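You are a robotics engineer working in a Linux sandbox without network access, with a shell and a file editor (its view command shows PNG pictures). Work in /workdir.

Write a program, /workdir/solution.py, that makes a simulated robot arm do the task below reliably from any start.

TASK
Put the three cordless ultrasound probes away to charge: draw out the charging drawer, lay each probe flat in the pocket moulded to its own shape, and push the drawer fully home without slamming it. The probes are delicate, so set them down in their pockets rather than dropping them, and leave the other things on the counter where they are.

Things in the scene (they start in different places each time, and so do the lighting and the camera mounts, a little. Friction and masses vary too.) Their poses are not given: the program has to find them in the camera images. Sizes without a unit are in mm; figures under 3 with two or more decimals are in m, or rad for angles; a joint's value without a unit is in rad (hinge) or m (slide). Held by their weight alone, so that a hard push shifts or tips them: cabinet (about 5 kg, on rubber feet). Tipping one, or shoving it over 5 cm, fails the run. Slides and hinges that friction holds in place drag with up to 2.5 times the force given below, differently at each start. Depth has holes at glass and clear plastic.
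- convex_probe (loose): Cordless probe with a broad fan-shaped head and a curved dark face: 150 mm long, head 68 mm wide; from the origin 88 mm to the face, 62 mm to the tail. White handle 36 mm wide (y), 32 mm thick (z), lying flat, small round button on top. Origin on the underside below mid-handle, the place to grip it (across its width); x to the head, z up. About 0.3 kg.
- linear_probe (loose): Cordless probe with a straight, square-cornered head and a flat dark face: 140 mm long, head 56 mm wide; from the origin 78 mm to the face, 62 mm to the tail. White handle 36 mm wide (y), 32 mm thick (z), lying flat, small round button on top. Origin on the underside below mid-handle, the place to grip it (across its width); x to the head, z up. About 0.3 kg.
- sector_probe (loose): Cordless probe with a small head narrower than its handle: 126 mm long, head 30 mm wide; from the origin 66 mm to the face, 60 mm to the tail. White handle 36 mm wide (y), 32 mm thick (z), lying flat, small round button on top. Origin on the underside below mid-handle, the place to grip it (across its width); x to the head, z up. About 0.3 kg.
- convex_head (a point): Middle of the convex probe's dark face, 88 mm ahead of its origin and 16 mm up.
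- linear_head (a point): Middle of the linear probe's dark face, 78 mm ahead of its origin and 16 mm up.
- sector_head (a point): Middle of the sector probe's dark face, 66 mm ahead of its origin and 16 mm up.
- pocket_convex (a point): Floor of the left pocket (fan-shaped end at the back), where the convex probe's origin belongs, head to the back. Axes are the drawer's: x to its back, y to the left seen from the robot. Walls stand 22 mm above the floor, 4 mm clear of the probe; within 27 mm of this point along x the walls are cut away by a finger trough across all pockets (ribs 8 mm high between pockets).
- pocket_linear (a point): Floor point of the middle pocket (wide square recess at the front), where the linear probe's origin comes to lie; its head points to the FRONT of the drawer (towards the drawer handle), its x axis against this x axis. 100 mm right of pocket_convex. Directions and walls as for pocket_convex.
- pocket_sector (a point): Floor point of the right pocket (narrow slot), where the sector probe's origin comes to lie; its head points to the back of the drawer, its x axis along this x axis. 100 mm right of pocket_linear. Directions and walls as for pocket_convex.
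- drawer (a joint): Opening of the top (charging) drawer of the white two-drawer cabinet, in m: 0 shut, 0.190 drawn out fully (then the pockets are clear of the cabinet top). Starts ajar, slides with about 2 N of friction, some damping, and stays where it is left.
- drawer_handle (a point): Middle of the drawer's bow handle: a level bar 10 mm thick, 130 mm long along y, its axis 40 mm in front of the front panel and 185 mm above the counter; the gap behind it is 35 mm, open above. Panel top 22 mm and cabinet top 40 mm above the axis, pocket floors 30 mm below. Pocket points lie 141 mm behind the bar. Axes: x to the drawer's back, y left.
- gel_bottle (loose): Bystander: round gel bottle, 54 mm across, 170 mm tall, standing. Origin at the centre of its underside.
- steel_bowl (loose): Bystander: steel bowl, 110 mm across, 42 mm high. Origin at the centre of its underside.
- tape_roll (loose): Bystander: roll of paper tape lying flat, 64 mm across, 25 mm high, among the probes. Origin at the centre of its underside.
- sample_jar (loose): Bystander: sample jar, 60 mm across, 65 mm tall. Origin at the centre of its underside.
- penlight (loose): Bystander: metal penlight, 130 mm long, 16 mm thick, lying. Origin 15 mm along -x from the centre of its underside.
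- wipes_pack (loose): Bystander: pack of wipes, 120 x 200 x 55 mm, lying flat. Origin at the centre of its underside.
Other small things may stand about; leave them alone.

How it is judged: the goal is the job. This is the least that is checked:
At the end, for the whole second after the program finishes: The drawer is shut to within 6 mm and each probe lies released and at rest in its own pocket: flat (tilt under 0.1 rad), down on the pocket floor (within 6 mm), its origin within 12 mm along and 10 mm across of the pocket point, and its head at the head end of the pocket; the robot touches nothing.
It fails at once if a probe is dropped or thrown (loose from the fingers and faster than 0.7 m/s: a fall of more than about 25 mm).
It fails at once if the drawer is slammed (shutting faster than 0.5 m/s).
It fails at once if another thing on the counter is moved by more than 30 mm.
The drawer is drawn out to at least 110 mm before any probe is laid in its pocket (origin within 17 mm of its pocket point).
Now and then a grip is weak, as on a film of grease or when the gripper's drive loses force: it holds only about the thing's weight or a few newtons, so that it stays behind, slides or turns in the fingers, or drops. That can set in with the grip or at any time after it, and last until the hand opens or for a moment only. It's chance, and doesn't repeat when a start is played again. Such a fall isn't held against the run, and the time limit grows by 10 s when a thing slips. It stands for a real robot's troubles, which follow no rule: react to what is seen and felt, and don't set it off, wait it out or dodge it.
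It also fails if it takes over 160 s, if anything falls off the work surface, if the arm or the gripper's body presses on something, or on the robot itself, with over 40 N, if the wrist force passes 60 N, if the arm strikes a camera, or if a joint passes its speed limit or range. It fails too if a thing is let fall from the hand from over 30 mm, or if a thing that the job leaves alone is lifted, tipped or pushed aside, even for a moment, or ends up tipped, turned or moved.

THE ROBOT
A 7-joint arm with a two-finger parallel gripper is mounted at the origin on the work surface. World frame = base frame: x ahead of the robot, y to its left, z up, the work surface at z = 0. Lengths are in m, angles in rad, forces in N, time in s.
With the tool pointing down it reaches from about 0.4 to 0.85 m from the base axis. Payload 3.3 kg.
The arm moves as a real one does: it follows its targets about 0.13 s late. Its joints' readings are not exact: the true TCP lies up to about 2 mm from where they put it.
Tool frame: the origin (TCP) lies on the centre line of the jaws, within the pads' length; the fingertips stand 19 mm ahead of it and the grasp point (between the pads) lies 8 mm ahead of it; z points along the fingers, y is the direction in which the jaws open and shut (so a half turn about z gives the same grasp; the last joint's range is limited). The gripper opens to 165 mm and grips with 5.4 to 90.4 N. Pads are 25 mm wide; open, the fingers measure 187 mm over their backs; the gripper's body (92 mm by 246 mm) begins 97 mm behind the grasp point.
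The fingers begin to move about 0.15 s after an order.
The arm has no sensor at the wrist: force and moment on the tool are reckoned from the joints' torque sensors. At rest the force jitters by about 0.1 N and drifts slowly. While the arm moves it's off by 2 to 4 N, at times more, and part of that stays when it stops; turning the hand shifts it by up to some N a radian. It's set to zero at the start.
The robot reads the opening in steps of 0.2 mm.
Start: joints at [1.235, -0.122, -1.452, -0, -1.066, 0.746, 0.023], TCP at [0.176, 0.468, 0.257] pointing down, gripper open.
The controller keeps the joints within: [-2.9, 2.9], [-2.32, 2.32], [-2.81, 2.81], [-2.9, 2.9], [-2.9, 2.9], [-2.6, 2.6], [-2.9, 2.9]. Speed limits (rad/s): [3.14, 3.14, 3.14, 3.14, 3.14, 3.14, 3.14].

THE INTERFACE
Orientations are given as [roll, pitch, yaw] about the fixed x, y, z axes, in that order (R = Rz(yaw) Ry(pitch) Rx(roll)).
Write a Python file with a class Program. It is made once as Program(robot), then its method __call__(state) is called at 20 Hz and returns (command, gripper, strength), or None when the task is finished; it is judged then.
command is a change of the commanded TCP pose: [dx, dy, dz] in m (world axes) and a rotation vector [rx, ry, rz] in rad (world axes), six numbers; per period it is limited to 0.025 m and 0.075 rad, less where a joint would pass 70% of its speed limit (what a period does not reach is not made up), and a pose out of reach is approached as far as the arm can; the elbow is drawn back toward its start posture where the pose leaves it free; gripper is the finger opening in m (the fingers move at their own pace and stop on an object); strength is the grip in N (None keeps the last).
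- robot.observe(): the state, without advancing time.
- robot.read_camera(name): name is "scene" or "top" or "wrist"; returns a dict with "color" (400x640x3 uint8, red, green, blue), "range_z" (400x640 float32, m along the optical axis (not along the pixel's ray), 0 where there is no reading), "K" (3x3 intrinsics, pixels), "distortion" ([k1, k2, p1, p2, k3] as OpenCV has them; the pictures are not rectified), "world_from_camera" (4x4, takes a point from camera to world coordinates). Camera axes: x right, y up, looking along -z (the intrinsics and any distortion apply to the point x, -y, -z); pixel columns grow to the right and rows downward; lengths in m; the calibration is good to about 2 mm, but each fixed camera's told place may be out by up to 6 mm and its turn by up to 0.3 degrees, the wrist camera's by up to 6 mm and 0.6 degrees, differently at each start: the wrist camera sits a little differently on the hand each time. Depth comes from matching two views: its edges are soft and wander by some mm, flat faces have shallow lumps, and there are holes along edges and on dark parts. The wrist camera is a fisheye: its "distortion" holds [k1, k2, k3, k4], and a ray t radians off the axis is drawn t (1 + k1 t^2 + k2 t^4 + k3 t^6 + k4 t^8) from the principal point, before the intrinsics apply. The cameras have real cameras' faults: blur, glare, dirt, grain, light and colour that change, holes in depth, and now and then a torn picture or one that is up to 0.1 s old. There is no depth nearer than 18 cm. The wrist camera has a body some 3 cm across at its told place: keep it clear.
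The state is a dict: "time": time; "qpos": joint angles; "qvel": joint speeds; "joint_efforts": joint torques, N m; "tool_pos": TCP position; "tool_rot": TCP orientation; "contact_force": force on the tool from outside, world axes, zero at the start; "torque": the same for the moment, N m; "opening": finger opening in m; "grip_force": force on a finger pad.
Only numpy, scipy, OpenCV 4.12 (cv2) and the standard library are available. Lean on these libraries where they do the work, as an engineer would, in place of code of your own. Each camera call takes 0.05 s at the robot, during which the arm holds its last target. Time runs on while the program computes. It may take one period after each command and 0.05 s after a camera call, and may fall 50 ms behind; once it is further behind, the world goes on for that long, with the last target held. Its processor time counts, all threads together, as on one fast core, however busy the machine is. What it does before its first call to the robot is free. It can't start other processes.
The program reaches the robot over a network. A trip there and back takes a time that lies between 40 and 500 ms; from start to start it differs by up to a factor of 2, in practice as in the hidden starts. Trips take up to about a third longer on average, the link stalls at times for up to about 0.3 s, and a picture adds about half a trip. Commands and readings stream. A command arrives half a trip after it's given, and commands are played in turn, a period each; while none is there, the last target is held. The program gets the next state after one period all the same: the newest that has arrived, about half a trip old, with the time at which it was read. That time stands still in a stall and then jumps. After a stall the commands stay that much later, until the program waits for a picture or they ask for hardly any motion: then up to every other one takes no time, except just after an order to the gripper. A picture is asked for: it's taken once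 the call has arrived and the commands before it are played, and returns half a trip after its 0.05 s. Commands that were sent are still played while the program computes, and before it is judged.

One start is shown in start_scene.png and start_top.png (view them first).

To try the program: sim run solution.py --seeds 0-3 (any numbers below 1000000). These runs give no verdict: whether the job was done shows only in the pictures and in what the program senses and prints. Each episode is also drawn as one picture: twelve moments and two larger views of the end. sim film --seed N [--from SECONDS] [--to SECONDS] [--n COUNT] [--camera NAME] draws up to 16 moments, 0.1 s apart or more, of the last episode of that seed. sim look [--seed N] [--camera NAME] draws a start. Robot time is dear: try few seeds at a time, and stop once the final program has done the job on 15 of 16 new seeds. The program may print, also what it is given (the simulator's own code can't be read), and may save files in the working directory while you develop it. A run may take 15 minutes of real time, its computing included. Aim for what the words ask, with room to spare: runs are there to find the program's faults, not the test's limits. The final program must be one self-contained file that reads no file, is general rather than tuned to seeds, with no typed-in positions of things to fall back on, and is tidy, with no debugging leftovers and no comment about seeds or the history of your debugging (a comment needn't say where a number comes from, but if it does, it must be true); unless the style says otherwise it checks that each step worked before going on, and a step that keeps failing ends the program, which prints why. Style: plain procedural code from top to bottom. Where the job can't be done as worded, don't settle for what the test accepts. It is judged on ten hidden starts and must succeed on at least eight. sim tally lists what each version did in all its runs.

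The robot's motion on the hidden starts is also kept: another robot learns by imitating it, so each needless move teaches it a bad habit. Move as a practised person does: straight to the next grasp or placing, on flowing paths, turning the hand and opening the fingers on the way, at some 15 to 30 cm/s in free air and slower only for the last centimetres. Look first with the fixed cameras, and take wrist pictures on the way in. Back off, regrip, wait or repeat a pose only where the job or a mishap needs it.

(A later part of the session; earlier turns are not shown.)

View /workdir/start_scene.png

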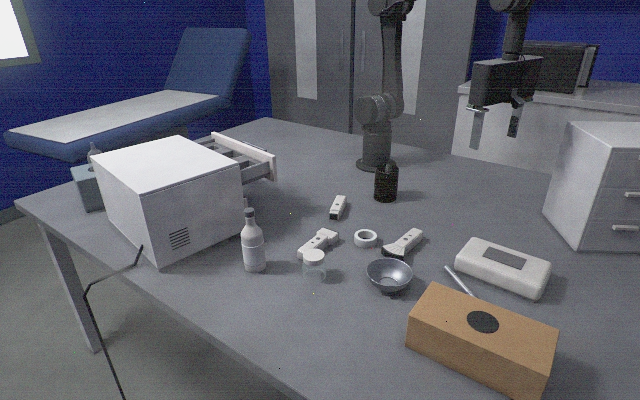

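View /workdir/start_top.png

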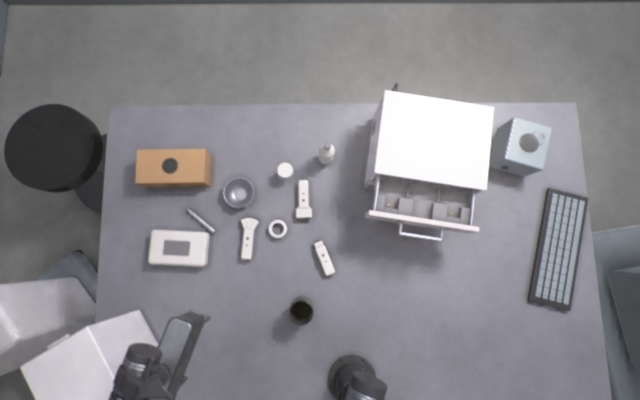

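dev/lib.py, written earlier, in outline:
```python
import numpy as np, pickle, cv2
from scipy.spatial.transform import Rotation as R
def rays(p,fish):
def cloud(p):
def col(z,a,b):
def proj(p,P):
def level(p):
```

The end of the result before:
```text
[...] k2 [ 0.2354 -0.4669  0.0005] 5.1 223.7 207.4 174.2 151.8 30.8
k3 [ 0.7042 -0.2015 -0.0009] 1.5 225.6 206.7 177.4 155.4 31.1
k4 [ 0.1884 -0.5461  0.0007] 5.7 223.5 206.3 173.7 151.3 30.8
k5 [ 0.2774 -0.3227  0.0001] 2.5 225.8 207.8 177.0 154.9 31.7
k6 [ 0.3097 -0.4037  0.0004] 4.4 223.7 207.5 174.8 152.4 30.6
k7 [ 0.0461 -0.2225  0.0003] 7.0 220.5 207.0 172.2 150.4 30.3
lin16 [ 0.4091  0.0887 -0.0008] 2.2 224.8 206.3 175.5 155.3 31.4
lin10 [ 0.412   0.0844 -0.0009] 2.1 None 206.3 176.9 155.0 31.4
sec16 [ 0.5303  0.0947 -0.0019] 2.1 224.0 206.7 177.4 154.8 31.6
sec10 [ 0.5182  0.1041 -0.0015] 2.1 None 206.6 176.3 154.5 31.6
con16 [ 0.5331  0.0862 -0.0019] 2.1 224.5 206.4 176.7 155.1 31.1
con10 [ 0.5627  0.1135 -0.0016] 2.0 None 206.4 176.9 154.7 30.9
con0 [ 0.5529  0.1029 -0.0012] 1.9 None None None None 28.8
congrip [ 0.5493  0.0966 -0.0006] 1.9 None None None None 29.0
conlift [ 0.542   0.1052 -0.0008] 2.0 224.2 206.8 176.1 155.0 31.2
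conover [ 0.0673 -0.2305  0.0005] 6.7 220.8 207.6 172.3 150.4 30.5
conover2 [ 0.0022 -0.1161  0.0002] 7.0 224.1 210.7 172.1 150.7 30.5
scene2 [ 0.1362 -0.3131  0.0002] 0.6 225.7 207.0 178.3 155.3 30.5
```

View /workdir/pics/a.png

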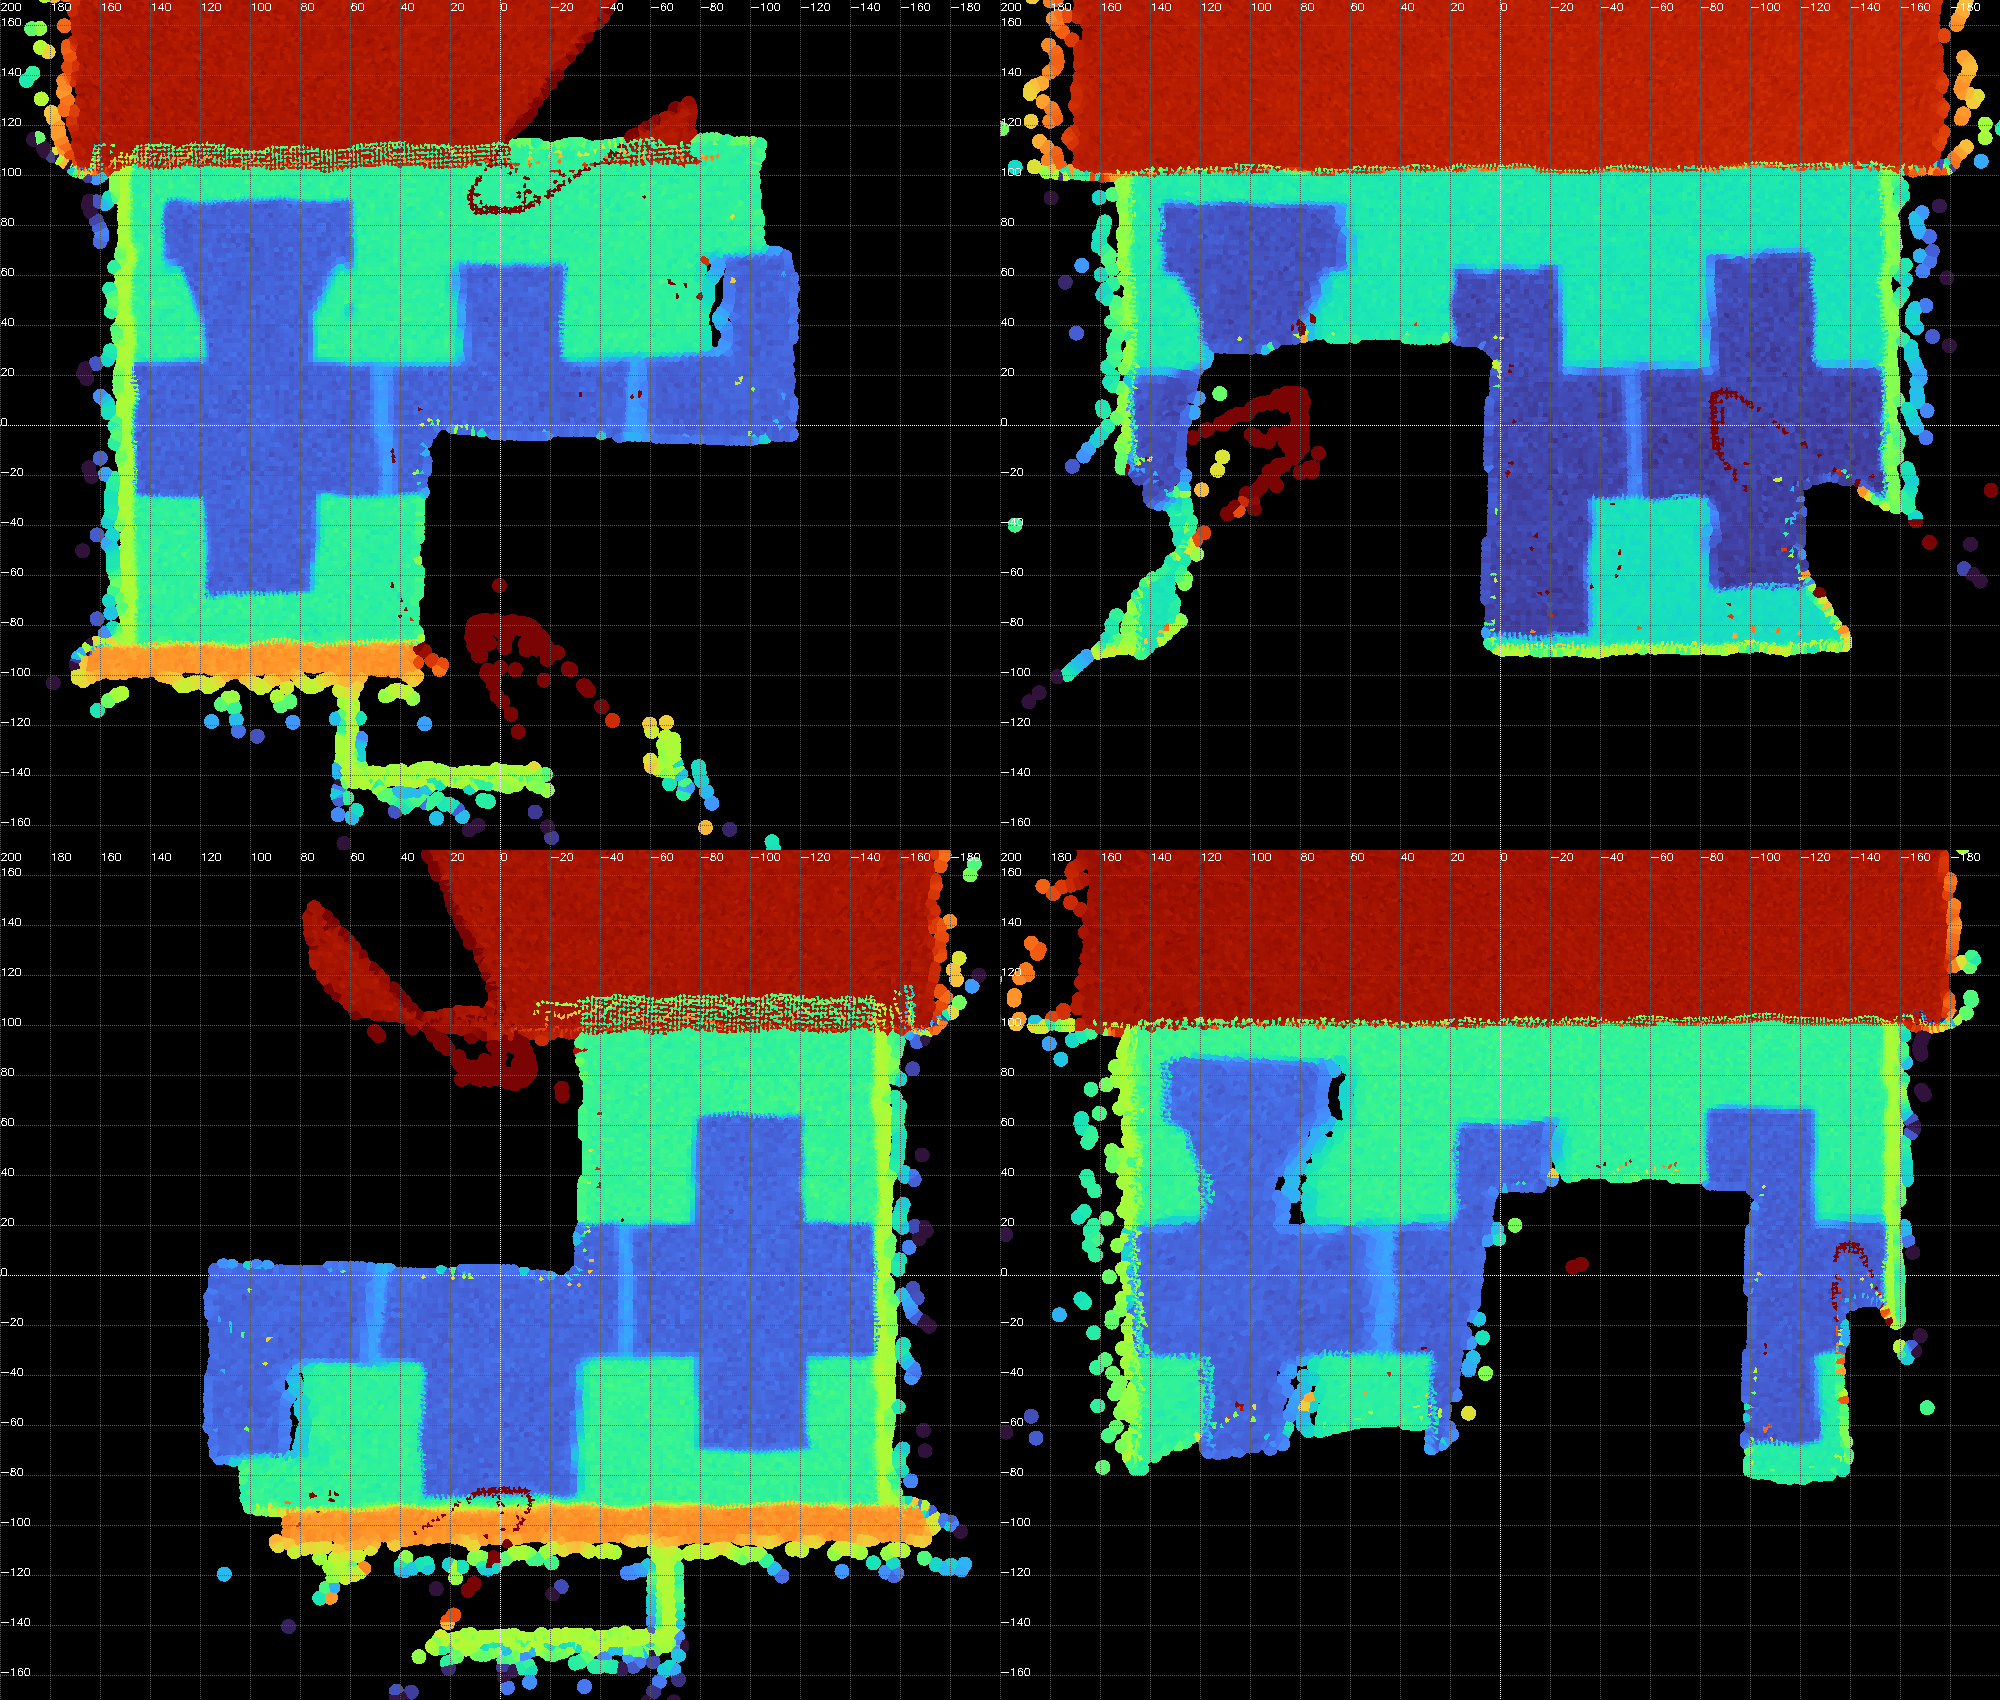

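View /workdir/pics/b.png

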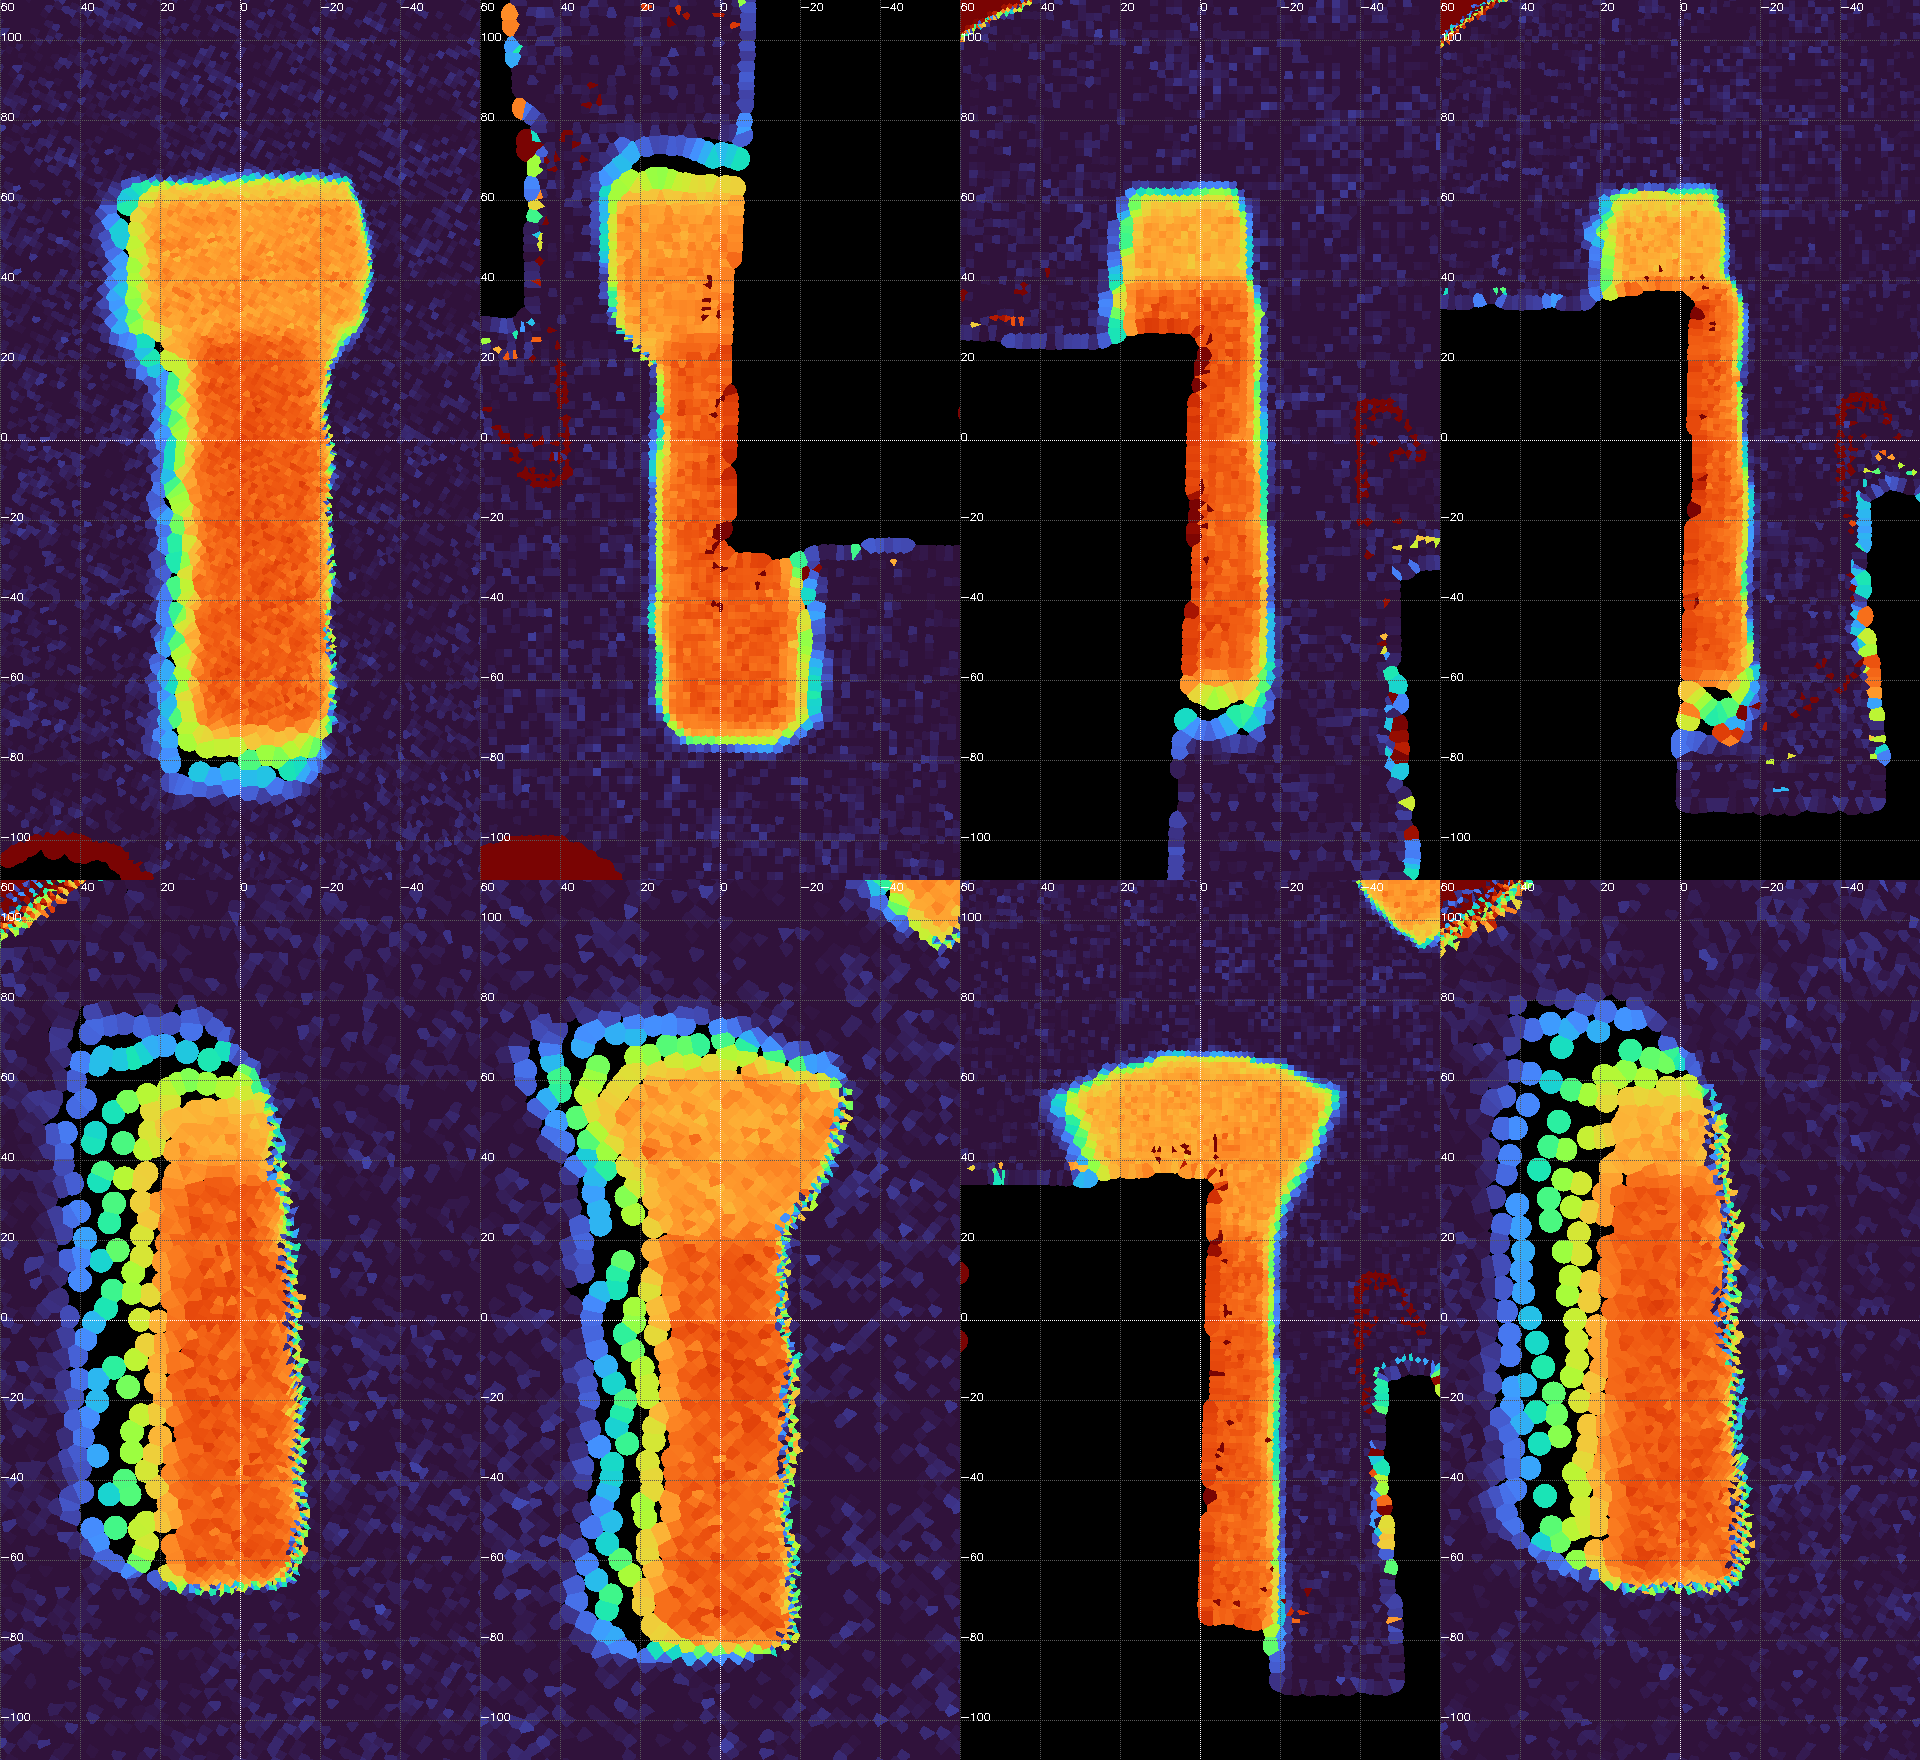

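```bash
cd /workdir; cat > dev/v.py <<'E'
from lib import *
log,pics=pickle.load(open('data/ex1.pkl','rb'))
im=[]
for n in ['start','h26','k2','k7','sec16','con10']:
    z=cloud(pics[n])[...,2]
    for h in [.225,.177,.155]: z=np.where(np.abs(z-h)<.01,z-h,z)
    z[np.abs(z)>.02]=np.nan
    im.append(col(z,-.008,.012))
for k in range(3):
    d=pickle.load(open(f'data/g{k}.pkl','rb'));z=cloud(level(d['wrist'])[0])[...,2];z[np.abs(z)>.02]=np.nan;im.append(col(z,-.005,.005))
cv2.imwrite('pics/a.png',np.vstack([np.hstack(im[i:i+3]) for i in (0,3,6)]))
# fingers in tool frame
for k in range(4):
    d=pickle.load(open(f'data/g{k}.pkl','rb'));p=d['wrist'];st=d['st']
    L=(cloud(p).reshape(-1,3)-st['tool_pos'])@R.from_euler('xyz',st['tool_rot']).as_matrix()
    for s in (1,-1):
        Q=L[(np.abs(L[:,0])<.03)&(np.abs(L[:,1]*s-.085)<.02)&(L[:,2]<.03)]*1000
        print(k,s,len(Q),np.percentile(Q,[5,25,50,75,95],axis=0).T.round(1).tolist())
for n in ['conlift','conover','conover2','congrip']:
    p=pics[n];st=p['st']
    L=(cloud(p).reshape(-1,3)-st['tool_pos'])@R.from_euler('xyz',st['tool_rot']).as_matrix()
    print(n,[np.round(1000*np.median(L[(np.abs(L[:,0]-x)<.004)&(np.abs(L[:,1]+.005)<.006)&(L[:,2]<.03),2]),1) for x in np.arange(-.08,.04,.01)])
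E
python3 dev/v.py
```

View /workdir/pics/a.png

```text
0 1 306 [[-13.5, -10.7, -3.6, 3.4, 10.2], [81.7, 82.4, 82.9, 84.0, 92.7], [-19.3, -13.4, -5.7, 3.8, 16.5]]
0 -1 224 [[-14.1, -12.5, -6.2, 1.3, 11.3], [-91.4, -85.3, -83.0, -82.6, -82.3], [-18.6, -12.5, -5.3, 3.2, 15.8]]
1 1 288 [[-11.2, -8.9, -2.6, 4.2, 12.8], [85.9, 86.9, 87.4, 88.8, 98.4], [-19.8, -14.7, -8.2, -0.8, 9.8]]
1 -1 244 [[-11.6, -10.1, -4.3, 3.5, 12.5], [-88.0, -82.3, -79.2, -78.6, -78.2], [-19.8, -13.1, -4.8, 5.0, 20.3]]
2 1 325 [[-9.8, -7.1, -0.1, 6.6, 13.5], [81.0, 81.7, 82.3, 83.3, 90.1], [-19.2, -12.7, -4.3, 5.5, 17.7]]
2 -1 248 [[-9.8, -8.5, -2.2, 5.4, 13.3], [-93.1, -86.9, -84.5, -84.0, -83.5], [-19.8, -13.4, -4.4, 5.4, 15.2]]
3 1 293 [[-9.8, -6.7, -0.2, 6.5, 13.7], [80.5, 81.0, 81.4, 82.5, 89.7], [-20.4, -14.0, -6.1, 1.9, 13.5]]
3 -1 244 [[-11.1, -9.5, -3.5, 4.4, 15.5], [-94.3, -87.6, -85.0, -84.4, -83.5], [-19.2, -12.3, -4.9, 3.8, 20.9]]
conlift [np.float64(10.2), np.float64(7.1), np.float64(5.8), np.float64(4.4), np.float64(1.8), np.float64(-1.4), np.float64(-2.7), np.float64(-4.1), np.float64(-5.2), np.float64(-6.4), np.float64(-7.7), np.float64(-8.4)]
conover [np.float64(9.8), np.float64(7.4), np.float64(6.0), np.float64(4.7), np.float64(1.0), np.float64(-1.0), np.float64(-2.3), np.float64(-3.8), np.float64(-5.1), np.float64(-6.1), np.float64(-7.2), np.float64(-7.8)]
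conover2 [np.float64(10.0), np.float64(7.8), np.float64(6.5), np.float64(5.0), np.float64(2.1), np.float64(-1.0), np.float64(-2.1), np.float64(-3.5), np.float64(-4.8), np.float64(-5.9), np.float64(-7.0), np.float64(-7.7)]
congrip [np.float64(-1.5), np.float64(-3.3), np.float64(-3.2), np.float64(-3.8), np.float64(-4.7), np.float64(-6.5), np.float64(-6.9), np.float64(-6.7), np.float64(-6.5), np.float64(-6.4), np.float64(-6.8), np.float64(-6.6)]
```

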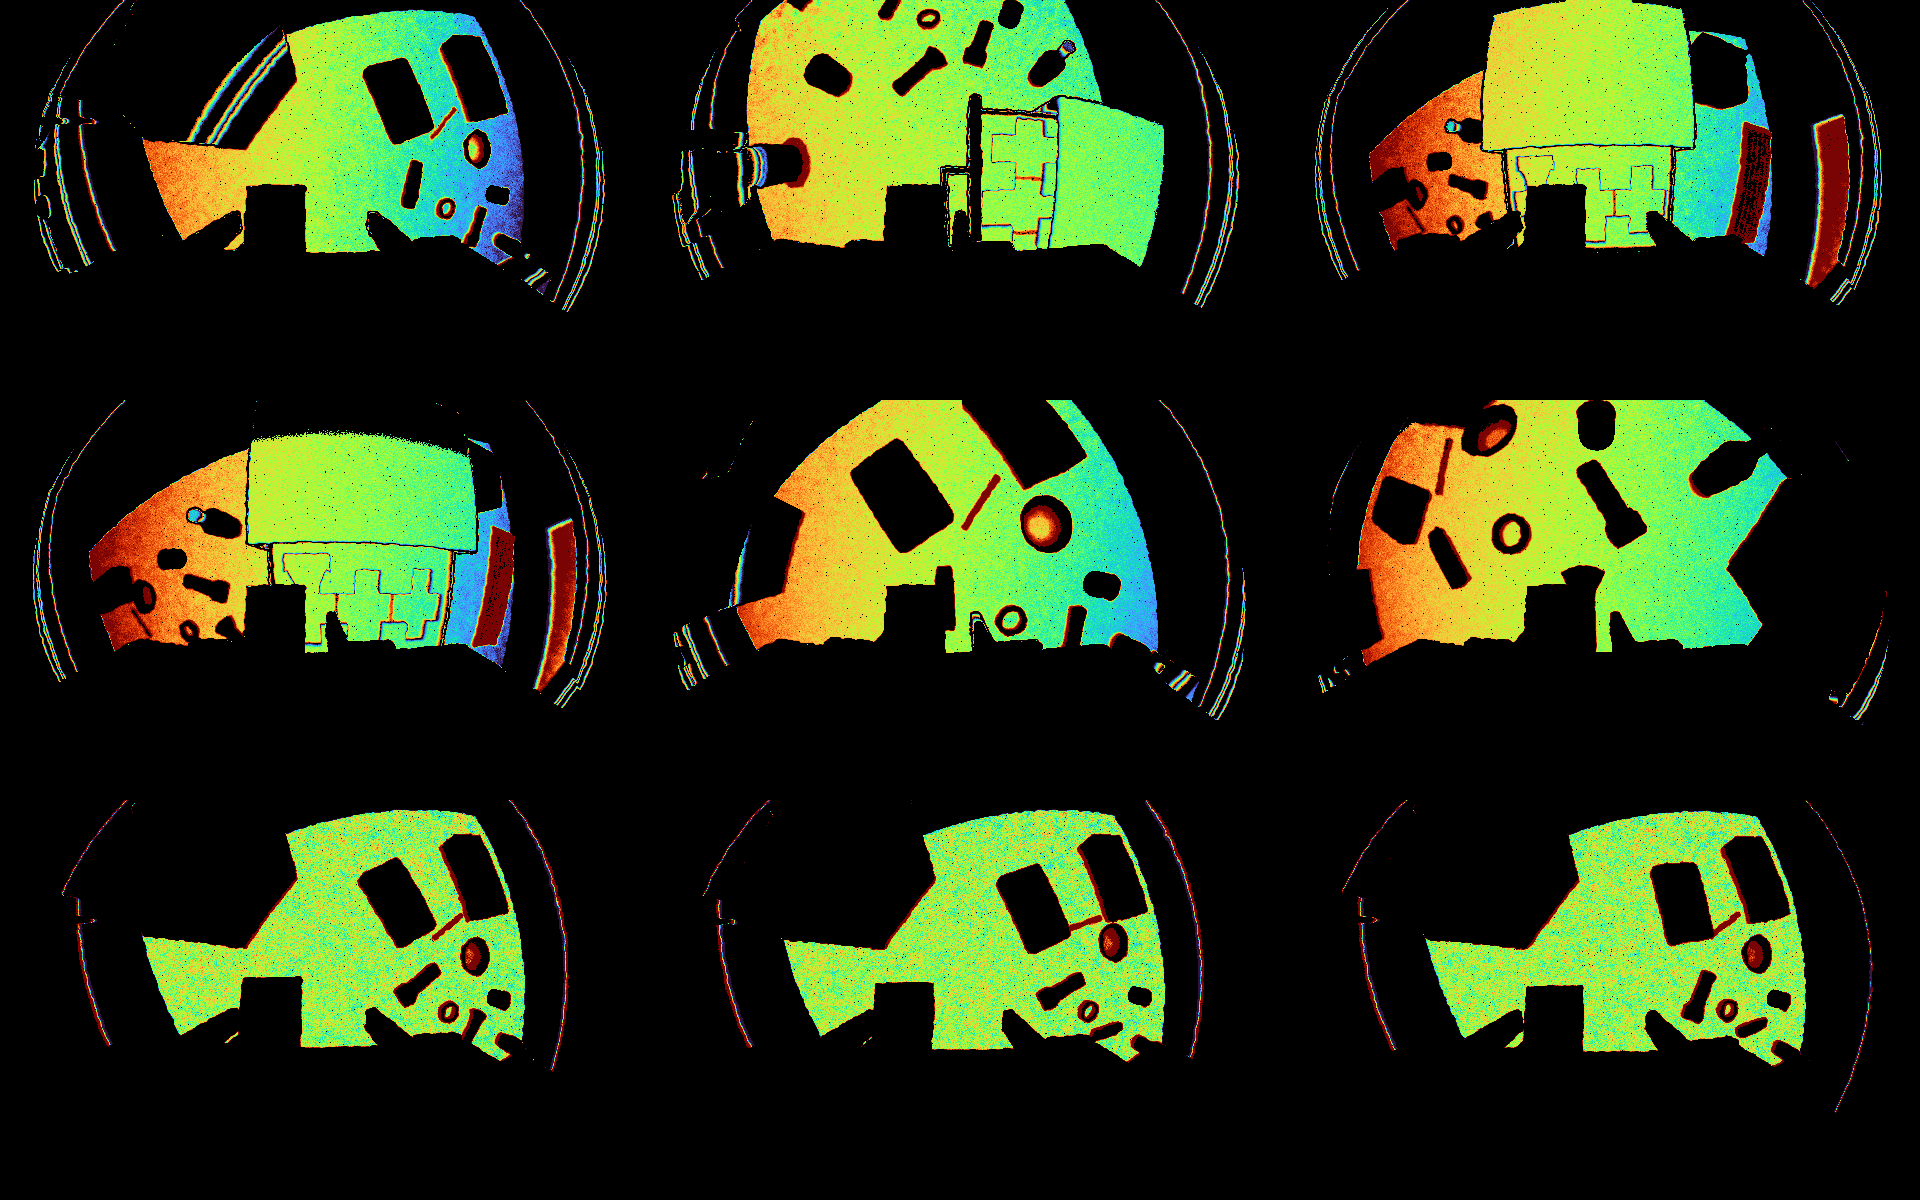

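```bash
cd /workdir; cat > dev/v.py <<'E'
from lib import *
log,pics=pickle.load(open('data/ex1.pkl','rb'))
for st,p,r,g in log:
    if 59.4<st['time']<64.2:print(round(st['time'],2),round(p[2],4),(st['tool_pos']-p).round(4),st['contact_force'].round(1),st['torque'].round(2),round(st['opening'],4),round(st['grip_force'],1))
E
python3 dev/v.py; sim film --seed 0 --from 61 --to 63 --n 6 --camera scene; sim tally
```

```text
59.47 0.026 [ 0.001  -0.0012  0.0013] [ 4.3 -1.9 -0.4] [-0.3  -0.72  0.18] 0.0699 0.0
59.5 0.026 [ 0.0009 -0.0011  0.0013] [ 4.4 -2.1 -0.5] [-0.33 -0.74  0.19] 0.0699 0.0
59.55 0.026 [ 0.0008 -0.0009  0.0013] [ 3.9 -2.2 -0.4] [-0.35 -0.67  0.17] 0.0699 0.0
59.6 0.026 [ 0.0008 -0.0008  0.0013] [ 4.  -2.   0.1] [-0.32 -0.69  0.18] 0.0699 0.0
59.65 0.026 [ 0.0008 -0.0007  0.0012] [ 4.1 -1.9 -0.1] [-0.31 -0.69  0.17] 0.0699 0.0
59.72 0.026 [ 0.0008 -0.0006  0.0013] [ 4.3 -1.7 -0.7] [-0.26 -0.71  0.19] 0.0699 0.0
59.77 0.026 [ 0.0008 -0.0006  0.0012] [ 4.3 -1.9 -0.7] [-0.3  -0.72  0.19] 0.0699 0.0
59.82 0.026 [ 0.0007 -0.0005  0.0012] [ 4.2 -1.9 -0.7] [-0.29 -0.7   0.17] 0.0699 0.0
59.87 0.026 [ 0.0007 -0.0005  0.0012] [ 4.4 -2.  -0.5] [-0.33 -0.74  0.19] 0.0699 0.0
59.87 0.026 [ 0.0007 -0.0005  0.0012] [ 4.4 -2.  -0.5] [-0.33 -0.74  0.19] 0.0699 0.0
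59.9 0.026 [ 0.0008 -0.0005  0.0013] [ 4.4 -2.2 -0.5] [-0.33 -0.73  0.18] 0.0699 0.0
59.95 0.026 [ 0.0007 -0.0005  0.0012] [ 4.4 -2.  -0.6] [-0.33 -0.76  0.19] 0.0699 0.0
60.0 0.026 [ 0.0007 -0.0005  0.0012] [ 4.6 -2.2 -0.6] [-0.34 -0.77  0.19] 0.0699 0.0
60.05 0.026 [ 0.0007 -0.0005  0.0012] [ 4.7 -2.2 -0.7] [-0.35 -0.77  0.2 ] 0.0699 0.0
60.17 0.026 [ 0.0007 -0.0004  0.0012] [ 4.7 -2.3 -0.8] [-0.34 -0.79  0.2 ] 0.0656 0.0
60.22 0.026 [ 0.0007 -0.0005  0.0012] [ 4.3 -2.1 -0.5] [-0.33 -0.73  0.18] 0.0556 0.0
60.25 0.026 [ 0.0006 -0.0005  0.0012] [ 4.5 -2.  -0.4] [-0.33 -0.73  0.19] 0.0475 0.0
60.25 0.026 [ 0.0006 -0.0005  0.0012] [ 4.5 -2.  -0.4] [-0.33 -0.73  0.19] 0.0475 0.0
60.26 0.026 [ 0.0006 -0.0005  0.0011] [ 4.4 -2.1 -0.4] [-0.33 -0.74  0.18] 0.0455 0.0
60.31 0.026 [ 0.0002 -0.0004  0.0011] [ 3.9 -3.6 -1.8] [-0.61 -0.69  0.15] 0.0359 39.9
60.36 0.026 [ 0.0002 -0.0002  0.0012] [ 3.3 -1.5 -0.8] [-0.22 -0.54  0.16] 0.0359 39.8
60.41 0.026 [ 0.0002 -0.0002  0.0011] [ 3.1 -1.6 -0.6] [-0.21 -0.49  0.15] 0.0359 39.8
60.56 0.026 [ 0.0002 -0.0002  0.0012] [ 3.4 -2.3 -0.2] [-0.28 -0.5   0.18] 0.0359 40.0
60.61 0.0288 [ 0.0002 -0.0002 -0.0017] [ 3.5 -2.5  0.7] [-0.35 -0.47  0.17] 0.0359 40.0
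61.42 0.037 [ 0.0005 -0.0002 -0.0099] [ 3.2 -3.2  4.7] [-0.48 -0.41  0.22] 0.0359 40.0
61.48 0.0495 [ 0.0004 -0.0001 -0.0224] [ 3.2 -3.2  4.6] [-0.47 -0.4   0.23] 0.0359 40.0
61.52 0.0648 [ 0.0005 -0.0002 -0.0377] [ 3.1 -3.2  4.3] [-0.5  -0.39  0.23] 0.0359 40.0
61.58 0.0812 [ 0.0005 -0.0001 -0.054 ] [ 3.2 -3.1  4.1] [-0.46 -0.39  0.22] 0.0359 40.0
61.76 0.0965 [ 0.0005 -0.0001 -0.0694] [ 3.3 -3.   3.5] [-0.46 -0.42  0.22] 0.0359 40.0
61.8 0.109 [ 0.0005 -0.0002 -0.0819] [ 3.3 -2.9  3.4] [-0.44 -0.44  0.22] 0.0359 40.0
61.85 0.1172 [ 0.0005 -0.0002 -0.09  ] [ 3.6 -2.4  3.1] [-0.34 -0.46  0.22] 0.0359 40.0
61.9 0.12 [ 0.0005 -0.0002 -0.0929] [ 3.5 -2.3  3. ] [-0.3  -0.45  0.22] 0.0359 40.0
61.95 0.12 [ 0.0005 -0.0002 -0.0929] [ 3.6 -2.2  3. ] [-0.29 -0.46  0.22] 0.0359 40.0
62.01 0.12 [ 0.0005 -0.0002 -0.0929] [ 3.9 -2.   2.9] [-0.26 -0.5   0.24] 0.0359 40.0
62.06 0.12 [ 0.0005 -0.0002 -0.0929] [ 3.8 -1.9  3. ] [-0.27 -0.51  0.22] 0.0359 40.0
62.11 0.12 [ 0.0005 -0.0002 -0.0928] [ 4.4 -1.8 -1.4] [-0.29 -0.66  0.2 ] 0.0359 40.0
62.16 0.12 [ 0.0005 -0.0003 -0.0924] [ 4.3 -2.  -5.4] [-0.33 -0.66  0.17] 0.0359 40.0
62.17 0.12 [ 0.0005 -0.0004 -0.0918] [ 4.2 -2.3 -6.2] [-0.4  -0.67  0.17] 0.0359 40.0
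62.22 0.12 [-0.0005 -0.0008 -0.088 ] [ 4.1 -2.3 -8. ] [-0.35 -0.65  0.17] 0.0359 40.0
62.27 0.12 [-0.0026 -0.0016 -0.0791] [ 3.1 -2.  -6.6] [-0.34 -0.5   0.14] 0.0359 40.0
62.27 0.12 [-0.0029 -0.0017 -0.0771] [ 3.7 -1.1 -6.5] [-0.18 -0.6   0.17] 0.0359 40.0
62.37 0.12 [-0.0013 -0.0018 -0.0522] [ 4.  -1.6 -3. ] [-0.27 -0.6   0.17] 0.0359 40.0
62.38 0.12 [-0.001  -0.0017 -0.0499] [ 3.3 -1.7 -3.4] [-0.28 -0.5   0.13] 0.0359 40.0
62.42 0.12 [ 0.0009 -0.0015 -0.0363] [ 3.8 -2.8 -4. ] [-0.44 -0.59  0.13] 0.0359 40.0
62.48 0.12 [ 0.002  -0.0012 -0.0231] [ 3.3 -2.9 -1.8] [-0.46 -0.48  0.09] 0.0359 40.0
62.52 0.12 [ 0.0025 -0.0011 -0.0122] [ 3.3 -1.3 -1.2] [-0.16 -0.49  0.13] 0.0359 40.0
62.62 0.12 [ 0.0023 -0.0009 -0.0018] [ 4.1 -1.6 -1.5] [-0.25 -0.61  0.17] 0.0359 40.0
62.67 0.1215 [ 0.0016 -0.001  -0.0018] [ 4.2 -2.8 -2.5] [-0.47 -0.66  0.17] 0.0359 40.0
63.77 0.1261 [ 0.0005 -0.0004 -0.0048] [ 3.8 -2.7 -2.9] [-0.48 -0.6   0.15] 0.0359 40.0
63.82 0.1335 [ 0.0005 -0.0004 -0.0122] [ 3.8 -2.7 -2.9] [-0.49 -0.62  0.15] 0.0359 40.0
63.87 0.1434 [ 0.0005 -0.0004 -0.0221] [ 3.9 -2.8 -2.9] [-0.48 -0.61  0.15] 0.0359 40.0
63.92 0.1556 [ 0.0005 -0.0004 -0.0342] [ 3.9 -2.7 -2.9] [-0.47 -0.62  0.15] 0.0359 40.0
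63.97 0.1694 [ 0.0005 -0.0004 -0.0481] [ 3.9 -2.8 -2.9] [-0.48 -0.62  0.15] 0.0359 40.0
64.02 0.1844 [ 0.0005 -0.0004 -0.0631] [ 3.9 -2.7 -3. ] [-0.47 -0.63  0.16] 0.0359 40.0
64.07 0.2 [ 0.0005 -0.0004 -0.0787] [ 3.9 -2.7 -2.9] [-0.47 -0.62  0.16] 0.0359 40.0
64.12 0.2156 [ 0.0005 -0.0004 -0.0943] [ 3.9 -2.7 -2.8] [-0.48 -0.61  0.15] 0.0359 40.0
64.17 0.2306 [ 0.0006 -0.0004 -0.1093] [ 3.8 -2.8 -2.8] [-0.48 -0.6   0.16] 0.0359 40.0
picture: /workdir/pics/part_0_0.png
version 1, dev/grab.py: 4 runs, on seeds 0-3; peak wrist force 0 N, highest fall 0 mm, largest shift of a thing to be left alone 0 mm
version 2, dev/ex1.py: 1 runs, on seeds 0; peak wrist force 19 N, highest fall 0 mm, largest shift of a thing to be left alone 0 mm
The program as it stands hasn't run.
```

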